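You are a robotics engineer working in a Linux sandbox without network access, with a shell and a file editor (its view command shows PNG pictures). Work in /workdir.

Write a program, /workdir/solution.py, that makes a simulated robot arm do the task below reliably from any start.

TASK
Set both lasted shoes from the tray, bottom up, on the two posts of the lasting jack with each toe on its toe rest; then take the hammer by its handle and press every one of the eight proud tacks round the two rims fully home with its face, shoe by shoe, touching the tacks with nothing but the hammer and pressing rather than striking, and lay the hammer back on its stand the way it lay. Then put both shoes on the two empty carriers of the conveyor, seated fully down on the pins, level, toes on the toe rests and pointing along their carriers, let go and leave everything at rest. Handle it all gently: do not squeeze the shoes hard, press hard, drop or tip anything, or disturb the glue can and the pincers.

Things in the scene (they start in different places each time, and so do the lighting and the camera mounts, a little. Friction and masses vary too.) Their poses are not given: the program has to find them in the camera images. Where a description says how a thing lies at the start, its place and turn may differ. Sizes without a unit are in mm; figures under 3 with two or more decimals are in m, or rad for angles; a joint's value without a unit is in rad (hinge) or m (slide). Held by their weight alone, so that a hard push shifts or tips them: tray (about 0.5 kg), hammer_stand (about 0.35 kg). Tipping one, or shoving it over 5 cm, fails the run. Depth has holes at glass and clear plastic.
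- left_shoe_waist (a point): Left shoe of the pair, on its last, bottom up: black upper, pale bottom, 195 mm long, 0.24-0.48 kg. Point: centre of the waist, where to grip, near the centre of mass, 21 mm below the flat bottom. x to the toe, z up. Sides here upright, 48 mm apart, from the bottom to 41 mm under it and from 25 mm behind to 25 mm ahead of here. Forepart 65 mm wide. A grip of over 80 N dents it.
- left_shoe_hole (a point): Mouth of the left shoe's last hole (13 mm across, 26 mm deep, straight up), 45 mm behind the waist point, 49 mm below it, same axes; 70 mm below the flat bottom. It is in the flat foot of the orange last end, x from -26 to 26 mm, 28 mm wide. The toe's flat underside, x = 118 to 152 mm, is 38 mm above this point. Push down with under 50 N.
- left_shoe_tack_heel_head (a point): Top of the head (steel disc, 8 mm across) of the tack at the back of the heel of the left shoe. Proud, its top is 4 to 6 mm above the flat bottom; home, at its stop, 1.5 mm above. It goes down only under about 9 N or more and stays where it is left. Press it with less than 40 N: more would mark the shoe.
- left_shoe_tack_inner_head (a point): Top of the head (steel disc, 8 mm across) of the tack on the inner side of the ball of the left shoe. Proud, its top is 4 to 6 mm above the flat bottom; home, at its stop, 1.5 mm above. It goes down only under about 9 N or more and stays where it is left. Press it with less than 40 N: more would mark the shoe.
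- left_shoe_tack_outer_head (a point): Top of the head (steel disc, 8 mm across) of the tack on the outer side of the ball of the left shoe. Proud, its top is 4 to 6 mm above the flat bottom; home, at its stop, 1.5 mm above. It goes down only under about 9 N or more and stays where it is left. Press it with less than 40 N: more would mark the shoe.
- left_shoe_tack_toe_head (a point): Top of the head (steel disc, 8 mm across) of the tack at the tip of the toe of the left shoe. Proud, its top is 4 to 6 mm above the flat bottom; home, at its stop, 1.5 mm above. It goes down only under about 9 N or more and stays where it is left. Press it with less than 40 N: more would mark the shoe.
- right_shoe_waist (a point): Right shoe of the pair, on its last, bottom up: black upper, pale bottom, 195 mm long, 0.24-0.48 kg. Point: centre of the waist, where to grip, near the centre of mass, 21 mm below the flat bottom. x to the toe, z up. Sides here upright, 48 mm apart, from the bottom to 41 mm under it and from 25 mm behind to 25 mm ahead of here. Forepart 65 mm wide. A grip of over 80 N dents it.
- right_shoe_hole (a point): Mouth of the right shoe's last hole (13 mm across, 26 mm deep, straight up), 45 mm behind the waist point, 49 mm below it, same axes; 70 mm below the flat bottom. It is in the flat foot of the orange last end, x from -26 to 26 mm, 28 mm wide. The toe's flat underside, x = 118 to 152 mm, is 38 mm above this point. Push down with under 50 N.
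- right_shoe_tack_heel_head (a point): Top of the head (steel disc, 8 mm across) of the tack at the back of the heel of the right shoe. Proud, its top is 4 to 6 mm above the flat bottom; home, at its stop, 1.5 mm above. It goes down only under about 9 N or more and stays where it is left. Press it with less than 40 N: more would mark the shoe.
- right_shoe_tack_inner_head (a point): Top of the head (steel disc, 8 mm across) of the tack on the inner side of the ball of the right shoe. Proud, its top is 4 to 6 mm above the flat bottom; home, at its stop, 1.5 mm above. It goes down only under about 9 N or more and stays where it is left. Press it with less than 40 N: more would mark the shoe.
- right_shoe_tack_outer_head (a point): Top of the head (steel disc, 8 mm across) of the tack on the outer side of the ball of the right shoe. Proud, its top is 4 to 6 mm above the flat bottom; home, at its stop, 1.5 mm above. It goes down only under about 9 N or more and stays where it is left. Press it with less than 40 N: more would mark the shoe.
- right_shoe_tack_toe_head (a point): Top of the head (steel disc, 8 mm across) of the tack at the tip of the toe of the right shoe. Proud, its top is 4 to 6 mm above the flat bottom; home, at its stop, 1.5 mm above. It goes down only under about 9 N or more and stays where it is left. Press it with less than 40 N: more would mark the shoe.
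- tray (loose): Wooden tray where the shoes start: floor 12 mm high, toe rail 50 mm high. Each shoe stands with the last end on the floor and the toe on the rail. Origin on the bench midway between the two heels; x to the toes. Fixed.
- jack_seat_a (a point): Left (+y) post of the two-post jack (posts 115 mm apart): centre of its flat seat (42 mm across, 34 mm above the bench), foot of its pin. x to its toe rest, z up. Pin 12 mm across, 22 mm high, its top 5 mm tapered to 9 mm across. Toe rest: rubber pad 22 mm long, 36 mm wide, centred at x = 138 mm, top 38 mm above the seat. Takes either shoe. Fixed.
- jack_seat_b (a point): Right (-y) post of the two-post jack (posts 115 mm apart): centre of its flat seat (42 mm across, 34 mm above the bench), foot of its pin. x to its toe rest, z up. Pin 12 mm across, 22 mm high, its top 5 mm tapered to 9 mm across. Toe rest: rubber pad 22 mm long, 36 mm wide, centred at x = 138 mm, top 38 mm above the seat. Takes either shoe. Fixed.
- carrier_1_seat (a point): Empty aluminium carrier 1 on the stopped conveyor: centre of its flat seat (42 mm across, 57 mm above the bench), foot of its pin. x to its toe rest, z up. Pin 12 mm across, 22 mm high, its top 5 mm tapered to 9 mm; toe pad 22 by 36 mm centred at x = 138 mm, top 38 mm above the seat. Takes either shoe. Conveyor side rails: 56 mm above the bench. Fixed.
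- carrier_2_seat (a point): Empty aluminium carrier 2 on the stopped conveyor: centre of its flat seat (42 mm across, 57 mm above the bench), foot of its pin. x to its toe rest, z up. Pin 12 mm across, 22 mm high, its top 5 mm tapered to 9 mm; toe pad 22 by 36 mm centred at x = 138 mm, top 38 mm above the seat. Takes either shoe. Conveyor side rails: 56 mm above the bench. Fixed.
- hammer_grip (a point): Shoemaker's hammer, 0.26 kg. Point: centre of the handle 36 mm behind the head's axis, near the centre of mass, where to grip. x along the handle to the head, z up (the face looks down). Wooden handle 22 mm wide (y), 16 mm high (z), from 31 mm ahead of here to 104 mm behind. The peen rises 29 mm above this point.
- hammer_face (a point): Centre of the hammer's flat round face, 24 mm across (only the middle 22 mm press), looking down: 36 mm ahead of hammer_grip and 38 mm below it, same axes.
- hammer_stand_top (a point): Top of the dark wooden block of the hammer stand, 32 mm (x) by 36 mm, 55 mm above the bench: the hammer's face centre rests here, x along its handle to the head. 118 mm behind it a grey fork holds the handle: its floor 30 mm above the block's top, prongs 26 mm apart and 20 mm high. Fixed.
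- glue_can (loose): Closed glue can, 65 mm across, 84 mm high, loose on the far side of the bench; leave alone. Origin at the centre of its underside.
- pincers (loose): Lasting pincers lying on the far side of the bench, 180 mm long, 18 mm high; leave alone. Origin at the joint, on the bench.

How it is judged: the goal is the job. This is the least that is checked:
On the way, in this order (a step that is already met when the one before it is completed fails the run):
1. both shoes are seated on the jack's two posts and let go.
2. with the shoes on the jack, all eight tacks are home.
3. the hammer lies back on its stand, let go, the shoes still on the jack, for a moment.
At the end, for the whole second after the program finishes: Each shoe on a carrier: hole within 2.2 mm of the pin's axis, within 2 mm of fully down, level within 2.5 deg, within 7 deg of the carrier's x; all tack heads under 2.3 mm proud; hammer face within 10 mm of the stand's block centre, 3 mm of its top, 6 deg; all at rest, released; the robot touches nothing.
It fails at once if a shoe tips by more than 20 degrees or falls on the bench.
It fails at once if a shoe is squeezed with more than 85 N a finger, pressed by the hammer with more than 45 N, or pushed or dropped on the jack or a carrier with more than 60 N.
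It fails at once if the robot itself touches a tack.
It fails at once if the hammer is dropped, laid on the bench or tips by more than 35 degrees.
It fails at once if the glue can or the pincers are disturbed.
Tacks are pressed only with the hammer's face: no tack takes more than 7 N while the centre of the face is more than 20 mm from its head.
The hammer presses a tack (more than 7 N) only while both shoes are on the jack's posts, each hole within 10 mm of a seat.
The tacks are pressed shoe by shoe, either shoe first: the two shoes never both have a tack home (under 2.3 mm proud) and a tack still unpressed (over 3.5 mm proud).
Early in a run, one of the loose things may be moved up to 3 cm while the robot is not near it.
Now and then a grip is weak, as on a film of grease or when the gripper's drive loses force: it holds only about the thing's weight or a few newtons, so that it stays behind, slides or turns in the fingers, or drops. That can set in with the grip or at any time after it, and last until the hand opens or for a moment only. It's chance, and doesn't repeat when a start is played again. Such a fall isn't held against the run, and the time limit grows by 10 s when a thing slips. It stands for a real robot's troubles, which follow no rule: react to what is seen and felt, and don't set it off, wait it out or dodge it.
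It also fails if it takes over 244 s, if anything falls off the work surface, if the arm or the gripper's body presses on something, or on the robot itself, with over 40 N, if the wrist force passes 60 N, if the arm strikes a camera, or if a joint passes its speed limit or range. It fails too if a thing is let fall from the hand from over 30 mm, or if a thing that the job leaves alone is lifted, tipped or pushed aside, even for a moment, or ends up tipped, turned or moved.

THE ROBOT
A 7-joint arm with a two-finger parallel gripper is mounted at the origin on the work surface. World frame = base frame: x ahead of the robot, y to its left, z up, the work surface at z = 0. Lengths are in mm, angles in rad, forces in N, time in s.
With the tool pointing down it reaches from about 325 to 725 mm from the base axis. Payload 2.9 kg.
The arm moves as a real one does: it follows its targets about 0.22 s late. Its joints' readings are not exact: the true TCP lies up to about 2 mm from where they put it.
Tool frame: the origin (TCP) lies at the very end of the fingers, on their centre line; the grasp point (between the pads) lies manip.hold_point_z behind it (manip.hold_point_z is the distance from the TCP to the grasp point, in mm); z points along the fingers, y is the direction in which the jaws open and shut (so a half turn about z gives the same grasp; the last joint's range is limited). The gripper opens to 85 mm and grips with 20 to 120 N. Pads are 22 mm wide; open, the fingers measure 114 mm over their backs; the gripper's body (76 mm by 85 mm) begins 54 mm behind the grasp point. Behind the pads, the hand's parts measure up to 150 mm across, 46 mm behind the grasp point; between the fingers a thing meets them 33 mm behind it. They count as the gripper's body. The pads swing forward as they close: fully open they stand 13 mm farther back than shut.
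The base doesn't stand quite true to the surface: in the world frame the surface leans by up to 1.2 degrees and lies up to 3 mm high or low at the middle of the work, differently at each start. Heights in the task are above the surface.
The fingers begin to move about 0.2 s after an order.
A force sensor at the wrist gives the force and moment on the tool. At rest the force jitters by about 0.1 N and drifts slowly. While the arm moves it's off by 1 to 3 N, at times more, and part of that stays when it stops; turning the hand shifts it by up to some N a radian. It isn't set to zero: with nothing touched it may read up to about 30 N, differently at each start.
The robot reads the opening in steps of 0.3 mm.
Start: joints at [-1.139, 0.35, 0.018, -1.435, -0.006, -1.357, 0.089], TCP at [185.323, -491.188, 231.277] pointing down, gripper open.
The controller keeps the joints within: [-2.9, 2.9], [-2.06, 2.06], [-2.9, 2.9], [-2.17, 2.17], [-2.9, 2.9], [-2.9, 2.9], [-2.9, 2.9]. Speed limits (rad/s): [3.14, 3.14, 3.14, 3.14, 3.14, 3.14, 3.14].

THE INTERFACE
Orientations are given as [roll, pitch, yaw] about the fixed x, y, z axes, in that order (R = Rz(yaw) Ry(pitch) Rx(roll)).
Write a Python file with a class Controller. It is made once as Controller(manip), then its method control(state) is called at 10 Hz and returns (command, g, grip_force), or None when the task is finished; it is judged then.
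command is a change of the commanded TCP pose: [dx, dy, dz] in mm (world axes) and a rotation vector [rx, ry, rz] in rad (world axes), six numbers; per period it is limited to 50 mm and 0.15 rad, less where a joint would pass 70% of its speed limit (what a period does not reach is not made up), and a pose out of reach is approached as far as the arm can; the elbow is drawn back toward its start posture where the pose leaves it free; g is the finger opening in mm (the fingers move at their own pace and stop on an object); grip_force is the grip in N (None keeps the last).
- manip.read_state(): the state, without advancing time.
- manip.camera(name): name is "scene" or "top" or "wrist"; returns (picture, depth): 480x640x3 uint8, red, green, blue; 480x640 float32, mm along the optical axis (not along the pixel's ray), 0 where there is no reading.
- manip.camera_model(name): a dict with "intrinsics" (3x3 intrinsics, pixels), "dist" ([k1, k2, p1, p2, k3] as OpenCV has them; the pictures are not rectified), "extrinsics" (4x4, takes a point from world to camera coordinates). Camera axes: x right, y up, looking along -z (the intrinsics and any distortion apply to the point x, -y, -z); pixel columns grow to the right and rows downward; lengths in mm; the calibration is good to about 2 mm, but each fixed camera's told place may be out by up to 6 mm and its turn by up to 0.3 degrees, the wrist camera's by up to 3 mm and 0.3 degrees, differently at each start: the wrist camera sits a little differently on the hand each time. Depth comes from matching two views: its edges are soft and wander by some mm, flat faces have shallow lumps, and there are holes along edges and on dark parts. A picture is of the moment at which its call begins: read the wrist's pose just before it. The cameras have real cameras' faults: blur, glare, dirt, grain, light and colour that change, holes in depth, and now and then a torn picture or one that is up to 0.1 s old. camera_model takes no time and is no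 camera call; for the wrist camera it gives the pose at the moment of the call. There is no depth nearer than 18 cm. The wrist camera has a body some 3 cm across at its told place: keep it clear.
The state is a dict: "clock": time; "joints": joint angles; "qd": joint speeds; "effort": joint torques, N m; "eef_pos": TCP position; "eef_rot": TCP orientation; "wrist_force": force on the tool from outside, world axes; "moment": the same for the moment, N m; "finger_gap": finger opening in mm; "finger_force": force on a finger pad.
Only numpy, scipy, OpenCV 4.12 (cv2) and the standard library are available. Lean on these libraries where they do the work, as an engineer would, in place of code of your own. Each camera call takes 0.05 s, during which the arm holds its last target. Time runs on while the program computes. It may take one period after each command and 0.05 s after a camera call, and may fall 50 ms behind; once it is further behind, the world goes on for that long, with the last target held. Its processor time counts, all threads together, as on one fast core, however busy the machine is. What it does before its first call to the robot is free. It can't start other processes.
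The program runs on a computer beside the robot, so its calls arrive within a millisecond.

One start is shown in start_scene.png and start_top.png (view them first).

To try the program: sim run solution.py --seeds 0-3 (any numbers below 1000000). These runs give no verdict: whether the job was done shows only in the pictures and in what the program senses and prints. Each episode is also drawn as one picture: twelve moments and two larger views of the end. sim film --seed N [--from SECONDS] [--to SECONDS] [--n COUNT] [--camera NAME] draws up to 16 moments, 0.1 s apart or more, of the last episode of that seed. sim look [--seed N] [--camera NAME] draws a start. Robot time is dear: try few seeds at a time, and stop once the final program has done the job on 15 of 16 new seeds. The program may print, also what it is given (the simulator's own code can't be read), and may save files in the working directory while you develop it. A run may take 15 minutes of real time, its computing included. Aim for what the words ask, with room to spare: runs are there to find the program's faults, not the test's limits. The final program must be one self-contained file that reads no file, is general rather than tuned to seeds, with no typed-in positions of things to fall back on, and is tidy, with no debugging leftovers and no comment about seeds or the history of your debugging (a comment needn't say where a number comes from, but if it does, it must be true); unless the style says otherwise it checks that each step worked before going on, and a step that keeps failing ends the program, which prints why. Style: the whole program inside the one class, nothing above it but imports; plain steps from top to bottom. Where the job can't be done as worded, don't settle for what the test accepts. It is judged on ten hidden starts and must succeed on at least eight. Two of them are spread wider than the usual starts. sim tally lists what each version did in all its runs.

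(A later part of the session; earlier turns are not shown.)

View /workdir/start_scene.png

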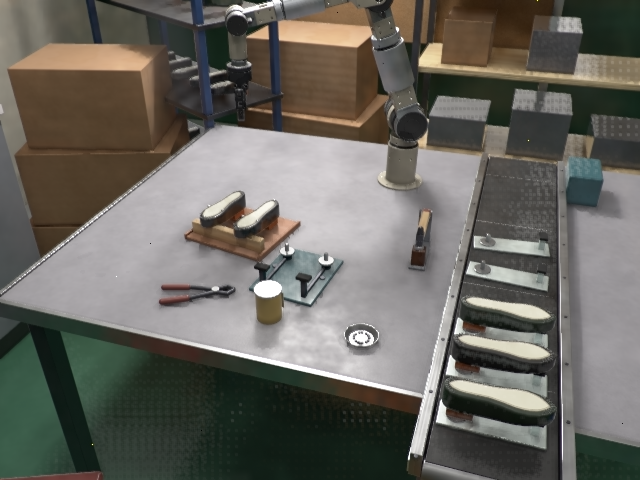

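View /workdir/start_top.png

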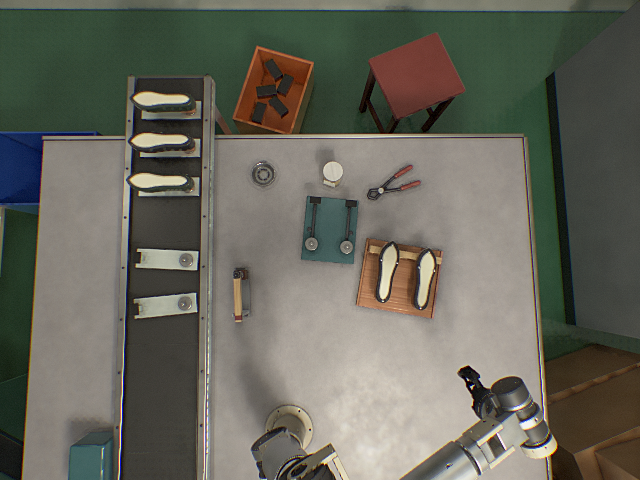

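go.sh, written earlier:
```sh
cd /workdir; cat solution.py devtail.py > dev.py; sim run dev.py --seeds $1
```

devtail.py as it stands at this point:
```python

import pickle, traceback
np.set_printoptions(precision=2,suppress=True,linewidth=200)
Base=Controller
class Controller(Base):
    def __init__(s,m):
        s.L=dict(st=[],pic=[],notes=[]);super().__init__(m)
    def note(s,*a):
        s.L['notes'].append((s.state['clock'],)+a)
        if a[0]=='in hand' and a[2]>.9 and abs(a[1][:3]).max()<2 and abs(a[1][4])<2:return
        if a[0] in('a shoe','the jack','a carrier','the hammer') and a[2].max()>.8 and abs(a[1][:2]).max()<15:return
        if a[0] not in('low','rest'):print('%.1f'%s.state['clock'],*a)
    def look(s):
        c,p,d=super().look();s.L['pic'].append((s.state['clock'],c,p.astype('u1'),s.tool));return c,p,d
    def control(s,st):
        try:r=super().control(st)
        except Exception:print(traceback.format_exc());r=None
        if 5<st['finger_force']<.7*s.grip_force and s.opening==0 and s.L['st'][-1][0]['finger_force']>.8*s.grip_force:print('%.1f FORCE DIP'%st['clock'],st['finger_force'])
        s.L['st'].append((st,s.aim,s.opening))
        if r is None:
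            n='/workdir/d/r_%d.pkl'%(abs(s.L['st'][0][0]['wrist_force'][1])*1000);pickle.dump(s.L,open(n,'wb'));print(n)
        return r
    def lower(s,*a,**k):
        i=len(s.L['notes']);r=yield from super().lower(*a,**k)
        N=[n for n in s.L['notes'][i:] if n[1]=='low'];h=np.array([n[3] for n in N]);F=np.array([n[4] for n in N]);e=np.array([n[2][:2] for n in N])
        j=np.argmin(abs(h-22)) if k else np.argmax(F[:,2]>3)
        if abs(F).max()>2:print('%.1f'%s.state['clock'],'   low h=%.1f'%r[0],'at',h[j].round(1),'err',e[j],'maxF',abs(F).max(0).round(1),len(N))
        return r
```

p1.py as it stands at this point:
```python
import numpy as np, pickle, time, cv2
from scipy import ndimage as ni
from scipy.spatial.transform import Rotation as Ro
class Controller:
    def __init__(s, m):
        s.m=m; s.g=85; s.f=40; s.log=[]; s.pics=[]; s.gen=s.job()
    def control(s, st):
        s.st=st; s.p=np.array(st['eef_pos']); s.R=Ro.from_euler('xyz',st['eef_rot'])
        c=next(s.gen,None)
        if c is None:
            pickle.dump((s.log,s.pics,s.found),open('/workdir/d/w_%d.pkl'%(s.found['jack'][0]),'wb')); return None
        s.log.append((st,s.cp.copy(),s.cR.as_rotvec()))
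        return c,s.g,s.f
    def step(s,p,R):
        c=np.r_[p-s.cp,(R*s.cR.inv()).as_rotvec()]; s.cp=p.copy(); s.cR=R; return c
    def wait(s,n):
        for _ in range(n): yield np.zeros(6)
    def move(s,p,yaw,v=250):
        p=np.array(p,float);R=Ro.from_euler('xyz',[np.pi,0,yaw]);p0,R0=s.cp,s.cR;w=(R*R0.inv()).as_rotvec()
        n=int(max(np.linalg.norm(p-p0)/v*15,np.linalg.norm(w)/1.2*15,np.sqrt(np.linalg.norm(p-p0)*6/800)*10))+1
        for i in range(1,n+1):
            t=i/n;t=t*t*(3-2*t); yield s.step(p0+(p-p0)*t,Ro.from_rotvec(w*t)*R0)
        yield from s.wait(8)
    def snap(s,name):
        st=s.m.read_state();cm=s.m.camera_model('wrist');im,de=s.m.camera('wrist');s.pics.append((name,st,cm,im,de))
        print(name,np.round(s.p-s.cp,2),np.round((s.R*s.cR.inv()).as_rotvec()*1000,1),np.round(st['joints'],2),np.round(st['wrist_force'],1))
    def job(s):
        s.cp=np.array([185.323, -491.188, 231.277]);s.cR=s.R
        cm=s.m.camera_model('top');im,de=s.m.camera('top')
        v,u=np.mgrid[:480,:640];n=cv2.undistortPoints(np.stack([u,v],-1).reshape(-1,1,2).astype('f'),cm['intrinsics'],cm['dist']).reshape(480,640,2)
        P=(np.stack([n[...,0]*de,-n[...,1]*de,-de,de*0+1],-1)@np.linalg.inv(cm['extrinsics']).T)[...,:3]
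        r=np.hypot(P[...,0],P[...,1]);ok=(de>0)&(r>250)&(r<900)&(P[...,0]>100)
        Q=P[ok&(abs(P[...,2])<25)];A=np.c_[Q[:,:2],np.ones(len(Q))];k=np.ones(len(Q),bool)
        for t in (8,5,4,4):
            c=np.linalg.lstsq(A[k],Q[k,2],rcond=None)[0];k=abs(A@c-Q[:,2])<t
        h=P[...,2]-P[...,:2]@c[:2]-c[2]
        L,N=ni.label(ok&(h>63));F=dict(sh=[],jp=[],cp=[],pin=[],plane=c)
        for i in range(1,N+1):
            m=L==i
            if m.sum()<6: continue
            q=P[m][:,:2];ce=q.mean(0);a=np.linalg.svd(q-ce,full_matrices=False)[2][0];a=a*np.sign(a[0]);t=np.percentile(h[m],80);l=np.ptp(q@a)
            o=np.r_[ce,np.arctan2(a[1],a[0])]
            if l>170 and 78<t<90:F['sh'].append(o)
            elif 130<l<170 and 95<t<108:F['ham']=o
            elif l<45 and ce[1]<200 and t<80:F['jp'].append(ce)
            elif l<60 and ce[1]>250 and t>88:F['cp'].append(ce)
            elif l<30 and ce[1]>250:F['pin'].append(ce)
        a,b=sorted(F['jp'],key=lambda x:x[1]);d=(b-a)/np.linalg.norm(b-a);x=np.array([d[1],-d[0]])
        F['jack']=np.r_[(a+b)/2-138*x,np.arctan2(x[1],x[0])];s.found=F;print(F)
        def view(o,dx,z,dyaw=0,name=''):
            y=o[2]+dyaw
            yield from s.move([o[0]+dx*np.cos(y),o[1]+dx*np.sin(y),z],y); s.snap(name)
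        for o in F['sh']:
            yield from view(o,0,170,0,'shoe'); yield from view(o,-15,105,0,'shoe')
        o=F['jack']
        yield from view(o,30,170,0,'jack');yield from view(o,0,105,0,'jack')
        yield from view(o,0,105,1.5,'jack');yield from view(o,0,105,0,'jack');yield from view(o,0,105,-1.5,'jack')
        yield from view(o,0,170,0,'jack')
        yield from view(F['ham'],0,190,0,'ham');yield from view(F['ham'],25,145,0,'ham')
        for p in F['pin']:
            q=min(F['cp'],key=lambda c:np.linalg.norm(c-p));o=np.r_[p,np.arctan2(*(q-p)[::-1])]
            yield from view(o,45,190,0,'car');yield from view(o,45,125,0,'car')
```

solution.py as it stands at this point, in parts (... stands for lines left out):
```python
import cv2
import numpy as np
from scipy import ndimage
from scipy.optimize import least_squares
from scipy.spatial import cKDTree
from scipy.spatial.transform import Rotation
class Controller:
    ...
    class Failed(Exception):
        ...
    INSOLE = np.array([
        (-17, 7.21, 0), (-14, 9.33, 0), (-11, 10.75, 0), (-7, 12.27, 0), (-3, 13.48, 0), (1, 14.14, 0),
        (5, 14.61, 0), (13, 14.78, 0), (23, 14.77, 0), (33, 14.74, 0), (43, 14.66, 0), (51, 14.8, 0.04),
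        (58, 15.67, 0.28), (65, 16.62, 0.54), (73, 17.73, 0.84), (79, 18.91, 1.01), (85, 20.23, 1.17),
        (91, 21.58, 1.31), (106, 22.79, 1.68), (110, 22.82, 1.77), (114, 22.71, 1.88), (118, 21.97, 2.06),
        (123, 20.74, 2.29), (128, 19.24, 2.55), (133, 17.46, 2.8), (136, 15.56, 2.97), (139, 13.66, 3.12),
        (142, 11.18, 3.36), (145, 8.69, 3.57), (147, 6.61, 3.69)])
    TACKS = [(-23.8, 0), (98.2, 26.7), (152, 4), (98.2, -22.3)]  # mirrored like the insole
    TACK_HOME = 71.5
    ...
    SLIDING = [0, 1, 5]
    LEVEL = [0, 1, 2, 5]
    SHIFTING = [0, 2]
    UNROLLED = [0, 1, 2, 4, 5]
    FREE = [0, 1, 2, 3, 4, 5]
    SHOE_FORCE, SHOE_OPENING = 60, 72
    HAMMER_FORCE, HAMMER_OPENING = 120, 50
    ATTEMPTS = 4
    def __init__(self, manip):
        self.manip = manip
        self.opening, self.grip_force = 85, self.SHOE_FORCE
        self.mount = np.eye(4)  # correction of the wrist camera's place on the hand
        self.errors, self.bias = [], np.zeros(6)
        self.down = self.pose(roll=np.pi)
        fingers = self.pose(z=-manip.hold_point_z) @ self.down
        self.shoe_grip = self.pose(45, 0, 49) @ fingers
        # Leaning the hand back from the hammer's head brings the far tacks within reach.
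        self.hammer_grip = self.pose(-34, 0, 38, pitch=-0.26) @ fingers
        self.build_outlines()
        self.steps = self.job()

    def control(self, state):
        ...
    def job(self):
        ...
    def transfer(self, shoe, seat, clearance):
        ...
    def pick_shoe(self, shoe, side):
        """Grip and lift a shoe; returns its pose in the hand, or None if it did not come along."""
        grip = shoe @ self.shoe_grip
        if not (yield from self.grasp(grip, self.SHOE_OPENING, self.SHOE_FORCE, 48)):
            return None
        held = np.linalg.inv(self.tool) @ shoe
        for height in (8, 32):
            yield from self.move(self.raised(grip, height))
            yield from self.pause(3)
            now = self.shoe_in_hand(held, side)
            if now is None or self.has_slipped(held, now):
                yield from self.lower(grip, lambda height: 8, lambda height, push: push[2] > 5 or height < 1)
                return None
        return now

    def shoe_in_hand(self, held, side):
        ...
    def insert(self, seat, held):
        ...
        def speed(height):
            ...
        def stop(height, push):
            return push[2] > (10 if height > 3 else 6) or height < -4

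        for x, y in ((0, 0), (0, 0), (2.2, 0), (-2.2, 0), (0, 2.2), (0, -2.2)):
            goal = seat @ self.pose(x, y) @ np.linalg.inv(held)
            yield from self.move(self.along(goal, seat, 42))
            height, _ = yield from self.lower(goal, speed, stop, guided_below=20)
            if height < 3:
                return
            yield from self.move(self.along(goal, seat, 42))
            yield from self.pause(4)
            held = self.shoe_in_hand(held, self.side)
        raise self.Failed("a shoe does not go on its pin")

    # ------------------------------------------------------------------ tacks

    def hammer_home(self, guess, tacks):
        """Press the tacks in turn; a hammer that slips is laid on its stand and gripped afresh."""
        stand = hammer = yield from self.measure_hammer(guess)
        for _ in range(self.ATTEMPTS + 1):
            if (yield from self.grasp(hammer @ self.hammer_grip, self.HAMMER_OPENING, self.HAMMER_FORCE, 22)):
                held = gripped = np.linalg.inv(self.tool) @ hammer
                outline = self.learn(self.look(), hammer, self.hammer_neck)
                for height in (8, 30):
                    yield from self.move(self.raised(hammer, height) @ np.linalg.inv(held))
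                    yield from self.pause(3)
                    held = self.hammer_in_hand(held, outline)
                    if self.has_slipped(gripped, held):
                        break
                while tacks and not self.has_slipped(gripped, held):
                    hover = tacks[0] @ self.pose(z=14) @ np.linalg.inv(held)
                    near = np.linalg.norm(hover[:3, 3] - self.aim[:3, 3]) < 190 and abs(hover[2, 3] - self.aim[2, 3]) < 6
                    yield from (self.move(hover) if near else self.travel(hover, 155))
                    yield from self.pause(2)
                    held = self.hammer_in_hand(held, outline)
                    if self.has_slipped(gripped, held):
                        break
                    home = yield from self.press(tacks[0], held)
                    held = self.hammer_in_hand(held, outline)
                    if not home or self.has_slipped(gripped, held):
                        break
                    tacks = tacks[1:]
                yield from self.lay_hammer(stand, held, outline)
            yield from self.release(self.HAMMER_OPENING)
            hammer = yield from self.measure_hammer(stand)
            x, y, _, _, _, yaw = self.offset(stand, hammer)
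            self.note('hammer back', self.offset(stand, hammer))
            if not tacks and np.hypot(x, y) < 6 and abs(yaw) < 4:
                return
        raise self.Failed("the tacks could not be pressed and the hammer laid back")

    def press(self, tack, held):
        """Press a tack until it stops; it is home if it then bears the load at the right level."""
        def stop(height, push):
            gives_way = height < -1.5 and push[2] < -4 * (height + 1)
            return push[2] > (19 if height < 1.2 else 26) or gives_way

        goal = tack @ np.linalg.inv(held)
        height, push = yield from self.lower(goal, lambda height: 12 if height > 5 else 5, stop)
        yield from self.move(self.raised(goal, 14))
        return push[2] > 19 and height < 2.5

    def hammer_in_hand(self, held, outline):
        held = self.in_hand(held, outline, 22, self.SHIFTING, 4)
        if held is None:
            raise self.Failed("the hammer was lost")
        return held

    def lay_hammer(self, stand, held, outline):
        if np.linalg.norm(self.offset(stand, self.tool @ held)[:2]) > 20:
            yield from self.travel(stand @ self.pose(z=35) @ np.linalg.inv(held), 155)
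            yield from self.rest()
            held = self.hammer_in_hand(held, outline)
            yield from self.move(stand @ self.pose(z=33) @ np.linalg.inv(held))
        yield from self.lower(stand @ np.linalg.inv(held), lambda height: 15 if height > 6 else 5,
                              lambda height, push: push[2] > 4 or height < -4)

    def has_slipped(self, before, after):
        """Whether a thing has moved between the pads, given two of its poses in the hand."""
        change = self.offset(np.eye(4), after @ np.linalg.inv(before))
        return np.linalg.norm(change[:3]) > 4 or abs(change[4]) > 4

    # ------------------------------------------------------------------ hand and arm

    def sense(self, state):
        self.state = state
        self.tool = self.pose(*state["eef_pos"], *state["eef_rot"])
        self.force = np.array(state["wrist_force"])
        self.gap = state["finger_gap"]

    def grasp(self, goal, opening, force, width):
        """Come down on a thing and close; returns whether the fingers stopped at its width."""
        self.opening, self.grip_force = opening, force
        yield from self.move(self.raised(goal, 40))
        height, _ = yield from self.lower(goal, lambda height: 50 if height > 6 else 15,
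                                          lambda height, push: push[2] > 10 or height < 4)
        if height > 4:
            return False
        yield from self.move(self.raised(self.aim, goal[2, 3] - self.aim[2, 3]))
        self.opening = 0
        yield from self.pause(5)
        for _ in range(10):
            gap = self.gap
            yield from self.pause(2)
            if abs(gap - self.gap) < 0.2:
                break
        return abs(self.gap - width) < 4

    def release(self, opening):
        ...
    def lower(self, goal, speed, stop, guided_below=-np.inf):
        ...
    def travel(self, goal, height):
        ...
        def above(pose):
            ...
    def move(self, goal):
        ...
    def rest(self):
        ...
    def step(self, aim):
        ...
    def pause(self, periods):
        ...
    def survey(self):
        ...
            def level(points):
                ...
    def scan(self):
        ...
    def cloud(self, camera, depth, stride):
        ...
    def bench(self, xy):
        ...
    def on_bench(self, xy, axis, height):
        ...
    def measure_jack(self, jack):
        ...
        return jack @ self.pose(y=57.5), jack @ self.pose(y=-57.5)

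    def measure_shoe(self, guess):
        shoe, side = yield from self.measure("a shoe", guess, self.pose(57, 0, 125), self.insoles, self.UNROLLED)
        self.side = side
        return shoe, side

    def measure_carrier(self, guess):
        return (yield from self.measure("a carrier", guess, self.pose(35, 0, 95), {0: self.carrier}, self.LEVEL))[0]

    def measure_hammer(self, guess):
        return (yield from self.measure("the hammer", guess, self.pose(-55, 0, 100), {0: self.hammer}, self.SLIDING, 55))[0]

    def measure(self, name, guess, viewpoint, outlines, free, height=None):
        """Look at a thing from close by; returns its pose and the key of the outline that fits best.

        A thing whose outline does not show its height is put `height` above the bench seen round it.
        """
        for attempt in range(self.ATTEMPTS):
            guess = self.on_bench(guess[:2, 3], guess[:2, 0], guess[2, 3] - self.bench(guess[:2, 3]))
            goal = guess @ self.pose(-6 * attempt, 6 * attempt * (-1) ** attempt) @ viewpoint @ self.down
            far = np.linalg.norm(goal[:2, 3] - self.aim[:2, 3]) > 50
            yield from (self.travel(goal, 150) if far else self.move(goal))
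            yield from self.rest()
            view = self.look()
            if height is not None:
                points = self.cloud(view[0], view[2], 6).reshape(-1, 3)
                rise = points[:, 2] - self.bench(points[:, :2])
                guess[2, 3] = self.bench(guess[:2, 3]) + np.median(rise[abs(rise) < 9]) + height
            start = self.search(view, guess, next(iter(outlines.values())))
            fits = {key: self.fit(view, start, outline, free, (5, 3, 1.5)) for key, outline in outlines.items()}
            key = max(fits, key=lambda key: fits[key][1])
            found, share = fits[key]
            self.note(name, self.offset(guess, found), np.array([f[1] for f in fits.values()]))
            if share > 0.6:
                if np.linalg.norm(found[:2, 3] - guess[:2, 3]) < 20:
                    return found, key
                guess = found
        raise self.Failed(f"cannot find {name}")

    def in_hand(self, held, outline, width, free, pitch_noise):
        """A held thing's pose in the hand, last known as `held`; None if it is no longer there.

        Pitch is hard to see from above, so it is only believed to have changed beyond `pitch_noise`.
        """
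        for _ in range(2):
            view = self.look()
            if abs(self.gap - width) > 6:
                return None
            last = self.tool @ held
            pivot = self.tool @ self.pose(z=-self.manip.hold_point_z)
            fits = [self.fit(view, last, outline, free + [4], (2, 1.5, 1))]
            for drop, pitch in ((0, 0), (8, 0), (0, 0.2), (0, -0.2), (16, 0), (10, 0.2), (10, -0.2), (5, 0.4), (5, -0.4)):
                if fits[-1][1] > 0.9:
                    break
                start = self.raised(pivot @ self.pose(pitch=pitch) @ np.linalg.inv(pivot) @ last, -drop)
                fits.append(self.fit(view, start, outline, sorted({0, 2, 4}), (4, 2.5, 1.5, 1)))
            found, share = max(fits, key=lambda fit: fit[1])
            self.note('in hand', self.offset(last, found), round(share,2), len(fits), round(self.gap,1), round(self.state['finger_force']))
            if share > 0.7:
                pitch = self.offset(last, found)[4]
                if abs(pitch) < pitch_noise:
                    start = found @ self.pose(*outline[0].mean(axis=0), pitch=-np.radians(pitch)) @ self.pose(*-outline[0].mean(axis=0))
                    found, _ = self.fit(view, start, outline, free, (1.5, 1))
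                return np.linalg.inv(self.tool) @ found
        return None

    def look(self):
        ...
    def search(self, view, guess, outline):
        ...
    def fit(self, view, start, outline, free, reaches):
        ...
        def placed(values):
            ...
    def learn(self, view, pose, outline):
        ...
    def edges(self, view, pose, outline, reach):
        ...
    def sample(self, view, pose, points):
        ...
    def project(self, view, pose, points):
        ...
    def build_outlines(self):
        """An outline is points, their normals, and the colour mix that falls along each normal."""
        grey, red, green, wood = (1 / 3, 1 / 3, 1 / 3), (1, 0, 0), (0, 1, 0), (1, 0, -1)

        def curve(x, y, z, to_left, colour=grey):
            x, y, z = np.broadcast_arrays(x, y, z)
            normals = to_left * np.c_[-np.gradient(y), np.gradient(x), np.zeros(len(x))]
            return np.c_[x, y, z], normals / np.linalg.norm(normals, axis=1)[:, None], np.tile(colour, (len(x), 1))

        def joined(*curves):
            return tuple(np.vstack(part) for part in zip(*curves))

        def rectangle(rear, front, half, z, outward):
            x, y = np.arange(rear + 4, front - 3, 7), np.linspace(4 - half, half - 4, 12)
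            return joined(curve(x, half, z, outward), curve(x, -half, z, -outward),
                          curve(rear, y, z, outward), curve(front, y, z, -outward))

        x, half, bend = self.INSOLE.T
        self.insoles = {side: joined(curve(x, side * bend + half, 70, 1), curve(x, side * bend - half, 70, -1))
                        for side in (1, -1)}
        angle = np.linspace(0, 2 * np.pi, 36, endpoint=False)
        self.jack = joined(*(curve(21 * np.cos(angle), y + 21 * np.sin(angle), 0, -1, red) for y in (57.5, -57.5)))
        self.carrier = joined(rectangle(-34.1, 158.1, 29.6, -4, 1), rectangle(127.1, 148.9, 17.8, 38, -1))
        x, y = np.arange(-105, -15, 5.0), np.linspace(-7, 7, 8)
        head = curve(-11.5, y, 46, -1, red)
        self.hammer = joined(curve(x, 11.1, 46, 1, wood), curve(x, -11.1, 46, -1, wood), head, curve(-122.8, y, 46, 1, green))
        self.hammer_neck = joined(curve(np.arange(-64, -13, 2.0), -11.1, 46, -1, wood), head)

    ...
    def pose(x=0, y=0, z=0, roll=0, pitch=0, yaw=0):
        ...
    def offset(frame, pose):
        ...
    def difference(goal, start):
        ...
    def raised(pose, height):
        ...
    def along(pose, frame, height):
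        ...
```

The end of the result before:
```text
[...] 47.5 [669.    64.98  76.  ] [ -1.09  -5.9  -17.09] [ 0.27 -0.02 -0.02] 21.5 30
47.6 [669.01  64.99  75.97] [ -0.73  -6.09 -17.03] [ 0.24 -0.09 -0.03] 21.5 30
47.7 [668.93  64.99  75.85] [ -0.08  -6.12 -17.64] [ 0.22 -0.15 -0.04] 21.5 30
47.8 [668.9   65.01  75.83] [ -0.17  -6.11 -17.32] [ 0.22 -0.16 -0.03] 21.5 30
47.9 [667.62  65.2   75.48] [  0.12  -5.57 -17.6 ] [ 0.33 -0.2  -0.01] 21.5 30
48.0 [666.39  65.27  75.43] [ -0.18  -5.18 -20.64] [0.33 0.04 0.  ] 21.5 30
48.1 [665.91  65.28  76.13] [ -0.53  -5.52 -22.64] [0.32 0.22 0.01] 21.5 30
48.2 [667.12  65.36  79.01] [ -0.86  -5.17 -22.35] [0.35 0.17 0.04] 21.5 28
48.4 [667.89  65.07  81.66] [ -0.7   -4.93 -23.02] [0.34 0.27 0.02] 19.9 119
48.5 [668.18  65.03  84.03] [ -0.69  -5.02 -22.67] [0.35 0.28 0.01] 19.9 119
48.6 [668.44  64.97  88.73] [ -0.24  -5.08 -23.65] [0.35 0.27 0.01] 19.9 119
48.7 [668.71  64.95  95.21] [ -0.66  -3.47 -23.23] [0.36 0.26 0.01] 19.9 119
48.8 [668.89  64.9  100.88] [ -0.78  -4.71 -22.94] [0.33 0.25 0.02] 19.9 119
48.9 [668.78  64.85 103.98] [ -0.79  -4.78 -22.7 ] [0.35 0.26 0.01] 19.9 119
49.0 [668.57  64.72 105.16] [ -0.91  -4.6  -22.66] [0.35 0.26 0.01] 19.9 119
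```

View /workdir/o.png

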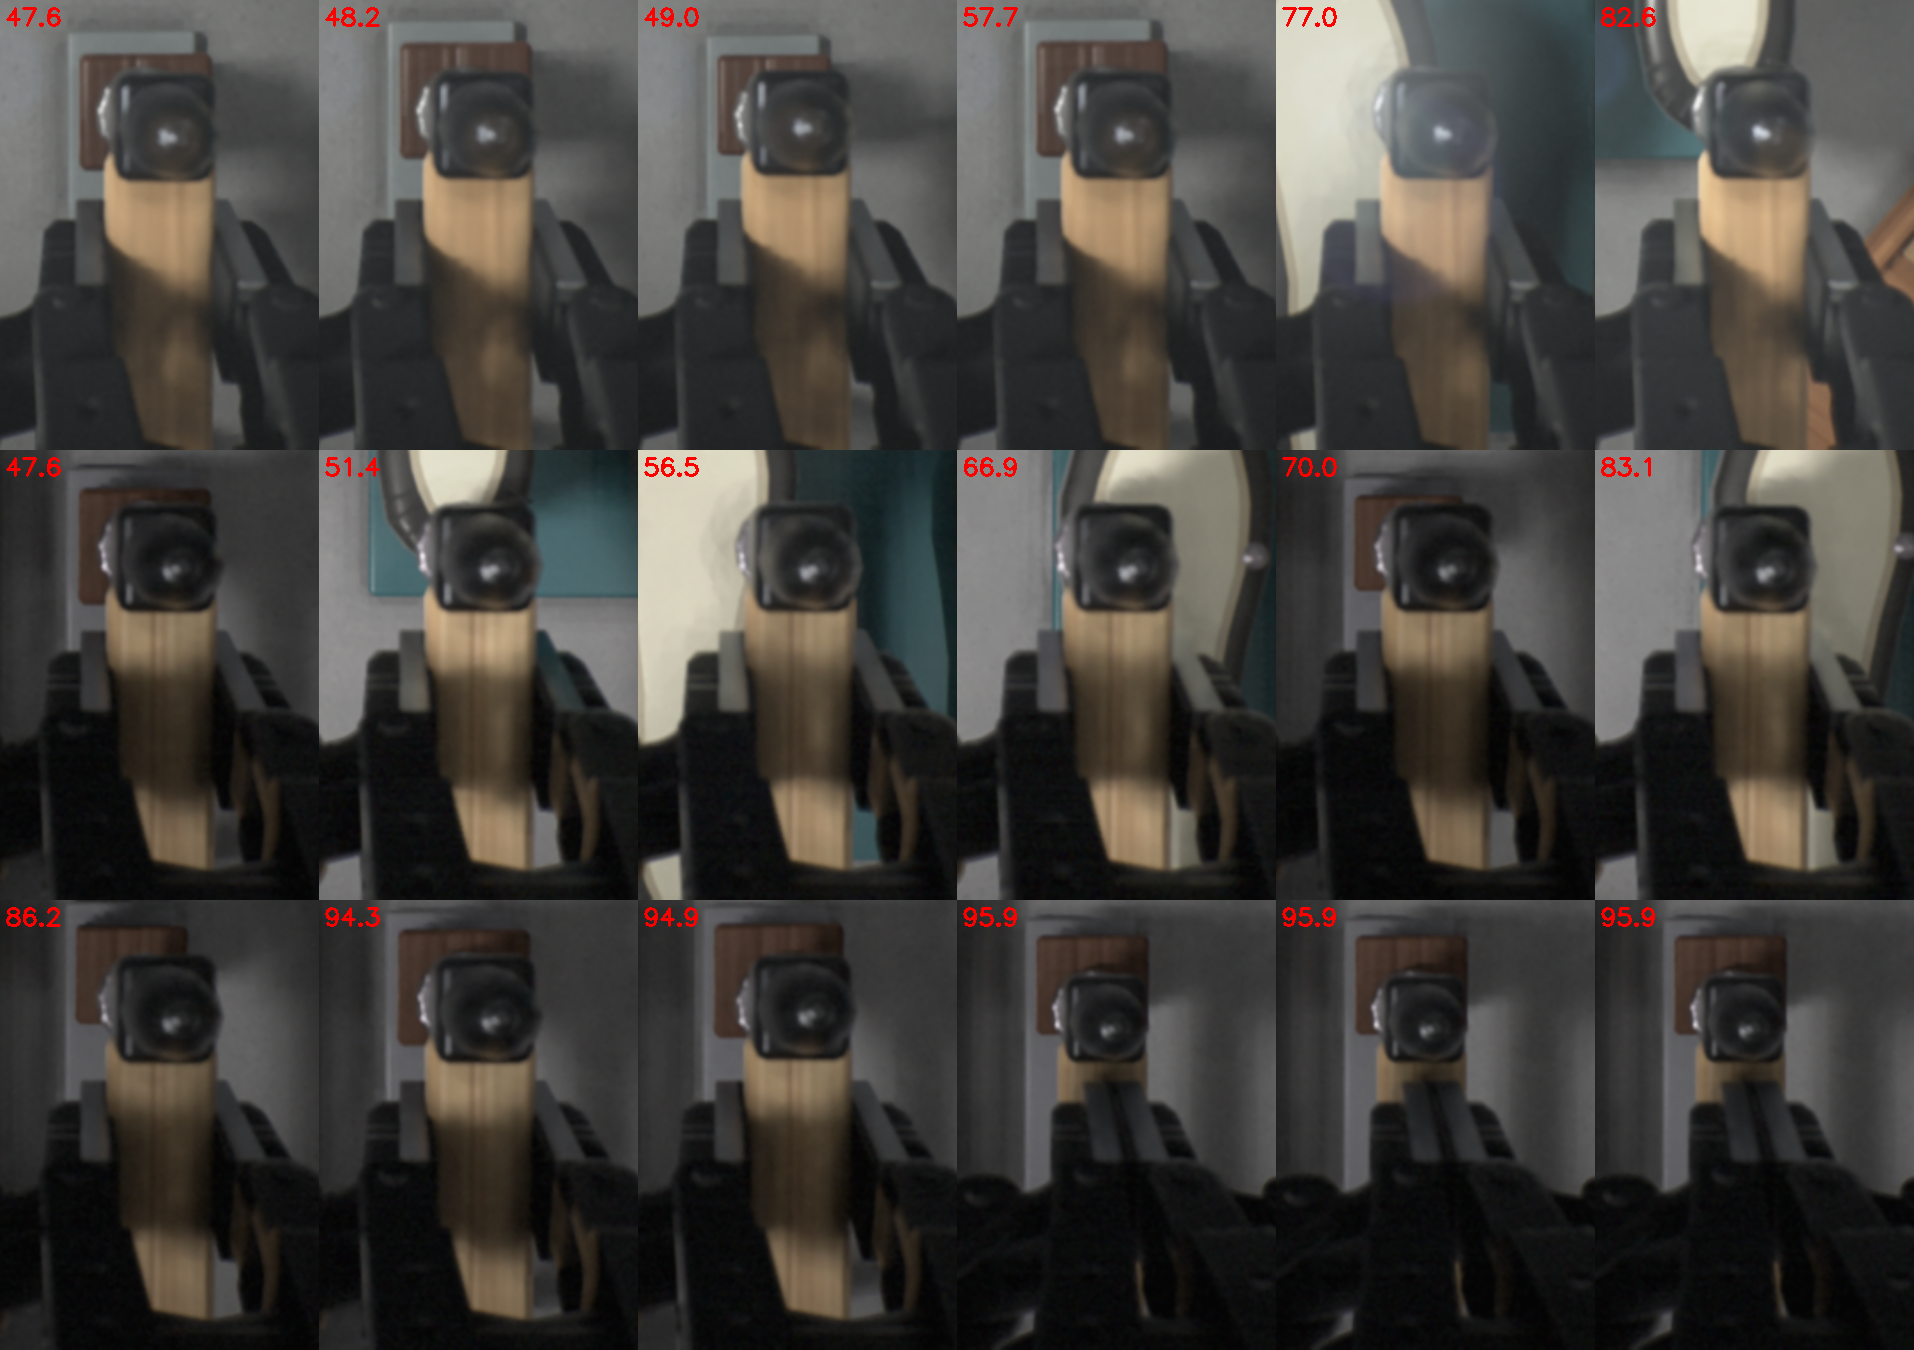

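```bash
cd /workdir; python3 - <<'E'
s=open('solution.py').read()
def rep(a,b,n=1):
    global s
    assert s.count(a)>=1,a
    s=s.replace(a,b)
def between(a,b,new):
    global s
    i=s.index(a);j=s.index(b,i);s=s[:i]+new+s[j:]
between('    def hammer_home','    def has_slipped','''    def hammer_home(self, guess, tacks):
        """Press the tacks in turn; a hammer that slips is laid on its stand and gripped afresh."""
        stand = hammer = yield from self.measure_hammer(guess)
        for _ in range(self.ATTEMPTS + 1):
            if (yield from self.grasp(hammer @ self.hammer_grip, self.HAMMER_OPENING, self.HAMMER_FORCE, 21)):
                held = np.linalg.inv(self.tool) @ hammer
                view = self.look()
                head, neck = self.learn(view, hammer, self.hammer_head), self.learn(view, hammer, self.hammer_neck)
                firm = yield from self.lift_hammer(held, head)
                while firm and tacks:
                    firm = yield from self.press(tacks[0], held, head)
                    if firm:
                        tacks = tacks[1:]
                yield from self.lay_hammer(stand, held, head, neck)
            yield from self.release(self.HAMMER_OPENING)
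            hammer = yield from self.measure_hammer(stand)
            x, y, z, _, _, yaw = self.offset(stand, hammer)
            self.note('hammer back', self.offset(stand, hammer))
            if not tacks and np.hypot(x, y) < 5 and abs(z) < 2.5 and abs(yaw) < 3:
                return
        raise self.Failed("the tacks could not be pressed and the hammer laid back")

    def lift_hammer(self, held, head):
        start = self.aim
        for height in (8, 30):
            yield from self.move(self.raised(start, height))
            yield from self.pause(2)
            if not self.hammer_is_firm(held, head):
                return False
        return True

    def press(self, tack, held, head):
        """Press a tack until it stops; it is home if it then bears the load at the right level."""
        def stop(height, push):
            gives_way = height < -1.5 and push[2] < -4 * (height + 1)
            return push[2] > (17 if height < 1.2 else 25) or gives_way or self.weakened

        goal = tack @ np.linalg.inv(held)
        hover = self.raised(goal, 14)
        between_tacks = abs(hover[2, 3] - self.aim[2, 3]) < 6
        yield from (self.move(hover) if between_tacks else self.travel(hover, 150))
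        yield from self.pause(2)
        if not self.hammer_is_firm(held, head):
            return False
        height, push = yield from self.lower(goal, lambda height: 12 if height > 5 else 6, stop)
        yield from self.move(hover)
        return push[2] > 17 and height < 2.5 and self.hammer_is_firm(held, head)

    def hammer_is_firm(self, held, head):
        """Whether the grip has kept its force and the head is still where it was in the picture."""
        for _ in range(2):
            offsets, clear, _ = self.edges(self.look(), self.tool @ held, head, 4)
            self.note('head', np.median(offsets).round(2), clear.mean(), self.weakened)
            if self.weakened:
                return False
            if (clear & (abs(offsets) < 0.7)).mean() > 0.5:
                return True
        return False

    def lay_hammer(self, stand, held, head, neck):
        if np.linalg.norm(self.offset(stand, self.tool @ held)[:2]) > 20:
            yield from self.travel(stand @ self.pose(z=40) @ np.linalg.inv(held), 150)
            yield from self.pause(3)
            if not self.hammer_is_firm(held, head):
                seen = self.in_hand(held, neck, 21, self.SHIFTING, 3)
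                held = held if seen is None else seen
                yield from self.move(stand @ self.pose(z=33) @ np.linalg.inv(held))
        yield from self.lower(stand @ np.linalg.inv(held), lambda height: 18 if height > 6 else 6,
                              lambda height, push: push[2] > 4.5 or height < -3)

''')
rep('''        self.gap = state["finger_gap"]
''','''        self.gap = state["finger_gap"]
        self.weakened |= state["finger_force"] < 0.7 * self.grip_force
''')
rep("        self.mount = np.eye(4)","        self.weakened = False  # whether the fingers' force has dropped since they closed\n        self.mount = np.eye(4)")
rep("        return abs(self.gap - width) < 4","        self.weakened = self.state[\"finger_force\"] < 0.7 * force\n        return abs(self.gap - width) < 4 and not self.weakened")
rep("if now is None or self.has_slipped(held, now):","if self.weakened or now is None or self.has_slipped(held, now):")
rep("yield from self.lower(grip, lambda height: 8, lambda height, push: push[2] > 5 or height < 1)","yield from self.lower(grip, lambda height: 10, lambda height, push: push[2] > 8 or height < 1, guided_below=20)")
rep("            if height < 3:\n                return","            if height < 4:\n                return")
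rep("push[2] > (10 if height > 3 else 6)","push[2] > (10 if height > 4 else 6)")
rep('''        head = curve(-11.5, y, 46, -1, red)
''','''        self.hammer_head = head = curve(-11.5, y, 46, -1, red)
''')
rep("self.hammer_neck = joined(curve(np.arange(-64, -13, 2.0), -11.1, 46, -1, wood), head)","self.hammer_neck = joined(curve(np.arange(-64, -13, 2.0), -11.1, 46, -1, wood), head)")
between('    def measure_carrier','    def in_hand','''    def measure_carrier(self, guess):
        plate = (40, 110, 20, -4)
        return (yield from self.measure("a carrier", guess, self.pose(35, 0, 95), {0: self.carrier}, self.SLIDING, plate))[0]

    def measure_hammer(self, guess):
        handle = (-100, -30, 5, 46)
        return (yield from self.measure("the hammer", guess, self.pose(-55, 0, 105), {0: self.hammer}, self.SLIDING, handle))[0]

    def measure(self, name, guess, viewpoint, outlines, free, face=None):
        """Look at a thing from close by; returns its pose and the key of the outline that fits best.

        If a flat `face` (rear, front, half width, height) is given, its depth sets the thing's height.
        """
        for attempt in range(self.ATTEMPTS):
            guess = self.on_bench(guess[:2, 3], guess[:2, 0], guess[2, 3] - self.bench(guess[:2, 3]))
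            goal = guess @ self.pose(-6 * attempt, 6 * attempt * (-1) ** attempt) @ viewpoint @ self.down
            far = np.linalg.norm(goal[:2, 3] - self.aim[:2, 3]) > 50
            yield from (self.travel(goal, 150) if far else self.move(goal))
            yield from self.rest()
            view = self.look()
            start = self.search(view, guess, next(iter(outlines.values())))
            if face:
                rear, front, half, level = face
                x, y, z = ((self.cloud(view[0], view[2], 4).reshape(-1, 3) - start[:3, 3]) @ start[:3, :3]).T
                on_face = (x > rear) & (x < front) & (abs(y) < half) & (abs(z - level) < 12)
                if on_face.sum() > 30:
                    start = start @ self.pose(z=np.median(z[on_face]) - level)
            fits = {key: self.fit(view, start, outline, free, (5, 3, 1.5)) for key, outline in outlines.items()}
            key = max(fits, key=lambda key: fits[key][1])
            found, share = fits[key]
            self.note(name, self.offset(guess, found), np.array([f[1] for f in fits.values()]))
            if share > 0.55:
                if np.linalg.norm(found[:2, 3] - guess[:2, 3]) < 20:
                    return found, key
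                guess = found
        raise self.Failed(f"cannot find {name}")

''')
open('solution.py','w').write(s)
s=open('/workdir/devtail.py').read()
s=s.replace("        if a[0] not in(","        if a[0]=='head' and abs(a[1])<.3 and a[2]>.8 and not a[3]:return\n        if a[0] not in(")
s+='''    def job(s):
        yield from super().job()
        for T in s.final:
            for v in (s.pose(20,0,105,yaw=1.2),s.pose(130,0,105,yaw=1.2)):
                yield from s.move(T@s.pose(0,0,0)@v@s.down);yield from s.pause(7);c,p,d=s.look();s.L.setdefault('check',[]).append((T,c,p.astype('u1')))
    final=[]
    def transfer(s,a,b,c):
        r=yield from super().transfer(a,b,c)
        if CHECK and c>130:s.final.append(r[0])
        return r
CHECK=1
'''
open('/workdir/devtail.py','w').write(s)
E
sh go.sh 2,5,6,7
```

```text
seed 2: ran (152.7 s, 0.1 s of it while the program computed)
  peaks (forces smoothed over 0.04 s; joint_speed as a share of its limit): {'wrist_N': 16.59, 'joint_speed': 0.4}
  printed:
    0.0 survey 2 1 [ 2.36  3.6  12.34 12.73] [1.58 3.74]
    6.4 mount [ 2.82 -2.13]
    21.6    low h=0.5 at 22.3 err [-0.63  0.01] maxF [1.2 0.4 6.1] 43
    23.9 seated [-0.44 -0.22  0.31 -0.    0.27 -0.07]
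    39.9    low h=0.5 at 21.7 err [-0.44 -0.03] maxF [1.7 1.8 8.1] 44
    42.3 seated [-0.01 -0.12  0.26 -0.    0.1   0.11]
    47.4 FORCE DIP 22.582499384880066
    50.1 hammer back [-0.04  0.36 -0.07  0.    0.   -0.07]
    59.2    low h=-1.9 at 3.3 err [ 0.5  -1.06] maxF [ 4.   1.  18.7] 29
    64.0    low h=-2.5 at 3.7 err [ 0.02 -0.46] maxF [ 3.5  1.4 17.3] 31
    68.5    low h=-1.5 at 3.1 err [0.08 0.05] maxF [ 3.8  0.5 17.9] 30
    73.0    low h=-2.6 at 2.4 err [ 0.49 -0.84] maxF [ 3.6  0.9 17.2] 32
    77.7    low h=-1.6 at 2.3 err [ 0.07 -1.12] maxF [ 3.3  2.6 17.8] 28
    82.7    low h=-3.4 at 3.0 err [-0.11 -0.54] maxF [ 3.6  0.9 17.5] 33
    87.2    low h=-1.8 at 3.2 err [0.38 0.72] maxF [ 3.8  1.3 17.8] 31
    91.7    low h=-2.0 at 2.6 err [ 0.63 -0.03] maxF [ 3.8  1.5 18.9] 31
    98.0    low h=-0.1 at -0.0 err [ 0.57 -0.04] maxF [1.3 0.5 5.3] 34
    100.5 hammer back [ 1.42  0.09  0.05  0.    0.   -0.06]
    103.5 a carrier [-1.68  5.53 -4.84  0.    0.   -0.55] [0.62]
    105.7 a carrier [-1.28  6.5  -4.45  0.    0.    0.48] [0.73]
    121.6    low h=1.3 at 22.1 err [-0.48 -0.21] maxF [0.7 1.  6. ] 42
    124.0 seated [-0.11 -0.56  1.02  0.    0.03  0.18]
    141.1    low h=1.3 at 22.2 err [-0.55 -0.5 ] maxF [1.1 1.9 6.5] 41
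    143.4 seated [-0.1  -0.48  0.91  0.    0.13 -0.03]
    /workdir/d/r_5132.pkl
seed 5: ran (146.55 s, 0.1 s of it while the program computed)
  peaks (forces smoothed over 0.04 s; joint_speed as a share of its limit): {'wrist_N': 16.84, 'joint_speed': 0.4}
  printed:
    0.0 survey 2 1 [ 1.59  1.65 12.17 12.45] [1.53 2.17]
    6.7 mount [-1.28 -1.78]
    21.9    low h=0.9 at 22.2 err [-0.51  0.07] maxF [3.4 0.6 7.3] 42
    24.2 seated [ 0.07 -0.2   0.65  0.    0.04  0.04]
    40.0    low h=1.0 at 22.4 err [-0.38 -0.03] maxF [3.8 1.  6.8] 42
    42.4 seated [ 0.29 -0.09  0.87  0.    0.09 -0.  ]
    54.0    low h=-1.0 at 2.9 err [0.77 0.16] maxF [ 3.7  0.5 17.7] 29
    58.8    low h=-2.2 at 3.7 err [0.04 0.07] maxF [ 3.6  1.1 17. ] 31
    63.1    low h=-0.7 at 4.4 err [0.17 0.33] maxF [ 4.2  0.6 18.2] 29
    67.7    low h=-1.8 at 3.7 err [0.66 0.26] maxF [ 3.   1.  17.8] 32
    72.5    low h=-1.1 at 4.3 err [ 0.63 -0.76] maxF [ 3.1  1.  18.2] 29
    77.4    low h=-2.0 at 2.7 err [ 0.18 -0.37] maxF [ 3.3  1.6 17. ] 32
    81.9    low h=-0.7 at 3.2 err [0.11 0.  ] maxF [ 3.5  0.7 17.6] 31
    86.4    low h=-1.6 at 4.5 err [ 0.47 -0.94] maxF [ 3.3  0.8 17.6] 31
    92.8    low h=0.0 at 0.0 err [0.6  0.01] maxF [1.2 0.5 4.5] 33
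    95.3 hammer back [ 0.87  0.18 -0.03  0.    0.    0.02]
    98.2 a carrier [ 0.13 -0.32 -0.66  0.    0.    0.87] [0.6]
    100.2 a carrier [-0.22  4.31 -0.81  0.    0.   -1.43] [0.68]
    116.2    low h=-0.2 at 22.1 err [-0.51 -0.19] maxF [1.1 1.6 9.5] 45
    118.5 seated [-0.01  0.38 -0.14  0.    0.04  0.03]
    134.8    low h=0.1 at 22.3 err [-0.56 -0.49] maxF [3.8 3.6 8.3] 43
    137.2 seated [ 0.21 -0.25 -0.04 -0.   -0.08  0.1 ]
    /workdir/d/r_16496.pkl
seed 6: ran (146.01 s, 0.16 s of it while the program computed)
  peaks (forces smoothed over 0.04 s; joint_speed as a share of its limit): {'wrist_N': 17.6, 'joint_speed': 0.52}
  printed:
    0.0 survey 2 1 [ 1.33  2.05  9.38 12.04] [1.82 2.53]
    6.7 mount [ 0.46 -2.37]
    22.0    low h=-0.3 at 22.1 err [0.37 0.06] maxF [1.4 1.9 6.2] 44
    24.4 seated [ 0.42 -0.75 -0.65  0.   -0.28  0.01]
    40.2    low h=0.4 at 22.2 err [-0.64 -0.02] maxF [5.6 1.6 8.6] 43
    42.6 seated [ 0.07 -1.16 -0.57  0.    0.05 -0.24]
    44.9 the hammer [3.55 4.53 3.54 0.   0.   1.54] [0.75]
    53.6    low h=0.2 at 4.0 err [ 0.45 -0.  ] maxF [ 3.4  1.  17.9] 27
    58.3    low h=-2.1 at 4.4 err [ 0.12 -0.23] maxF [ 3.5  0.7 17.6] 30
    62.6    low h=-0.7 at 3.9 err [ 0.12 -0.5 ] maxF [ 3.9  0.3 17.8] 29
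    67.1    low h=-1.4 at 3.1 err [ 0.53 -0.04] maxF [ 3.5  1.9 19.6] 31
    71.6    low h=-0.3 at 4.5 err [ 0.59 -0.39] maxF [ 3.6  1.  17.8] 26
    76.3    low h=-1.7 at 4.5 err [ 0.17 -0.08] maxF [ 3.3  2.5 17.5] 30
    80.8    low h=-0.5 at 3.5 err [ 0.08 -0.58] maxF [ 3.5  0.8 17.7] 31
    85.2    low h=-1.7 at 4.7 err [ 0.34 -1.19] maxF [ 3.1  0.9 17.3] 30
    91.6    low h=-0.0 at 0.0 err [0.62 0.01] maxF [1.6 0.7 7.9] 34
    94.1 hammer back [ 1.19  0.36  0.11  0.    0.   -0.27]
    97.0 a carrier [ 2.7   0.76  4.66 -0.    0.   -1.23] [0.68]
    99.4 a carrier [-0.63 -3.2   4.89 -0.    0.   -0.28] [0.74]
    106.4 in hand [ 1.63 -1.1  -2.31 -0.   -1.42  0.63] 1.0 1 47.3 64
    115.0    low h=0.1 at 22.1 err [-0.42 -0.1 ] maxF [4.4 3.  6. ] 43
    117.4 seated [ 0.49 -0.49 -0.59  0.   -0.35  0.01]
    134.1    low h=-0.5 at 22.2 err [-0.5  -0.52] maxF [4.7 3.4 8.4] 44
    136.5 seated [ 0.41 -0.78 -0.6   0.   -0.22 -0.06]
    /workdir/d/r_18594.pkl
seed 7: ran (144.6 s, 0.1 s of it while the program computed)
  peaks (forces smoothed over 0.04 s; joint_speed as a share of its limit): {'wrist_N': 18.43, 'joint_speed': 0.4}
  printed:
    0.0 survey 2 1 [ 1.16  3.52 12.34 12.37] [1.99 3.25]
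    6.6 mount [ 1.08 -0.66]
    21.9    low h=1.1 at 22.0 err [0.14 0.32] maxF [1.5 1.1 8.8] 42
    24.4 seated [-0.09 -0.3   0.7  -0.    0.54  0.11]
    40.1    low h=0.7 at 22.1 err [0.05 0.18] maxF [0.6 0.6 6.6] 42
    42.5 seated [-0.23 -0.05  0.71 -0.    0.34  0.  ]
    53.4    low h=-1.2 at 4.0 err [0.93 0.41] maxF [ 3.1  0.5 17.2] 26
    58.1    low h=-2.0 at 4.5 err [ 0.32 -0.29] maxF [ 3.6  0.7 17.8] 30
    62.2    low h=-0.1 at 3.9 err [ 0.33 -0.23] maxF [ 3.8  0.6 17.6] 27
    62.6 head 1.1 1.0 False
    66.7    low h=-1.5 at 2.9 err [0.73 0.33] maxF [ 3.4  0.8 18.7] 30
    71.5    low h=-1.4 at 3.2 err [ 0.68 -0.03] maxF [ 3.1  2.3 18.9] 29
    76.3    low h=-2.4 at 3.3 err [ 0.2  -0.47] maxF [ 3.1  1.3 18.1] 32
    80.5    low h=-0.7 at 3.9 err [0.24 0.15] maxF [ 3.8  0.8 17.8] 28
    85.0    low h=-2.0 at 2.6 err [ 0.71 -0.67] maxF [ 4.1  0.7 18.8] 31
    91.3    low h=0.0 at 0.1 err [0.23 0.21] maxF [1.4 0.7 6.8] 33
    93.8 hammer back [ 0.75  0.62 -0.21  0.    0.    0.  ]
    114.6    low h=0.3 at 22.1 err [-0.53 -0.26] maxF [2.1 3.  7.4] 43
    117.0 seated [-0.24 -0.28  0.32 -0.    0.16  0.14]
    132.9    low h=0.5 at 22.1 err [-0.54 -0.54] maxF [1.4 4.4 6.7] 42
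    135.3 seated [ 0.04 -0.31  0.51  0.   -0.04  0.22]
    /workdir/d/r_13067.pkl
seed 2 drawn, picture: /workdir/pics/film_20_2.png
seed 5 drawn, picture: /workdir/pics/film_20_5.png
seed 6 drawn, picture: /workdir/pics/film_20_6.png
seed 7 drawn, picture: /workdir/pics/film_20_7.png
4 run
```

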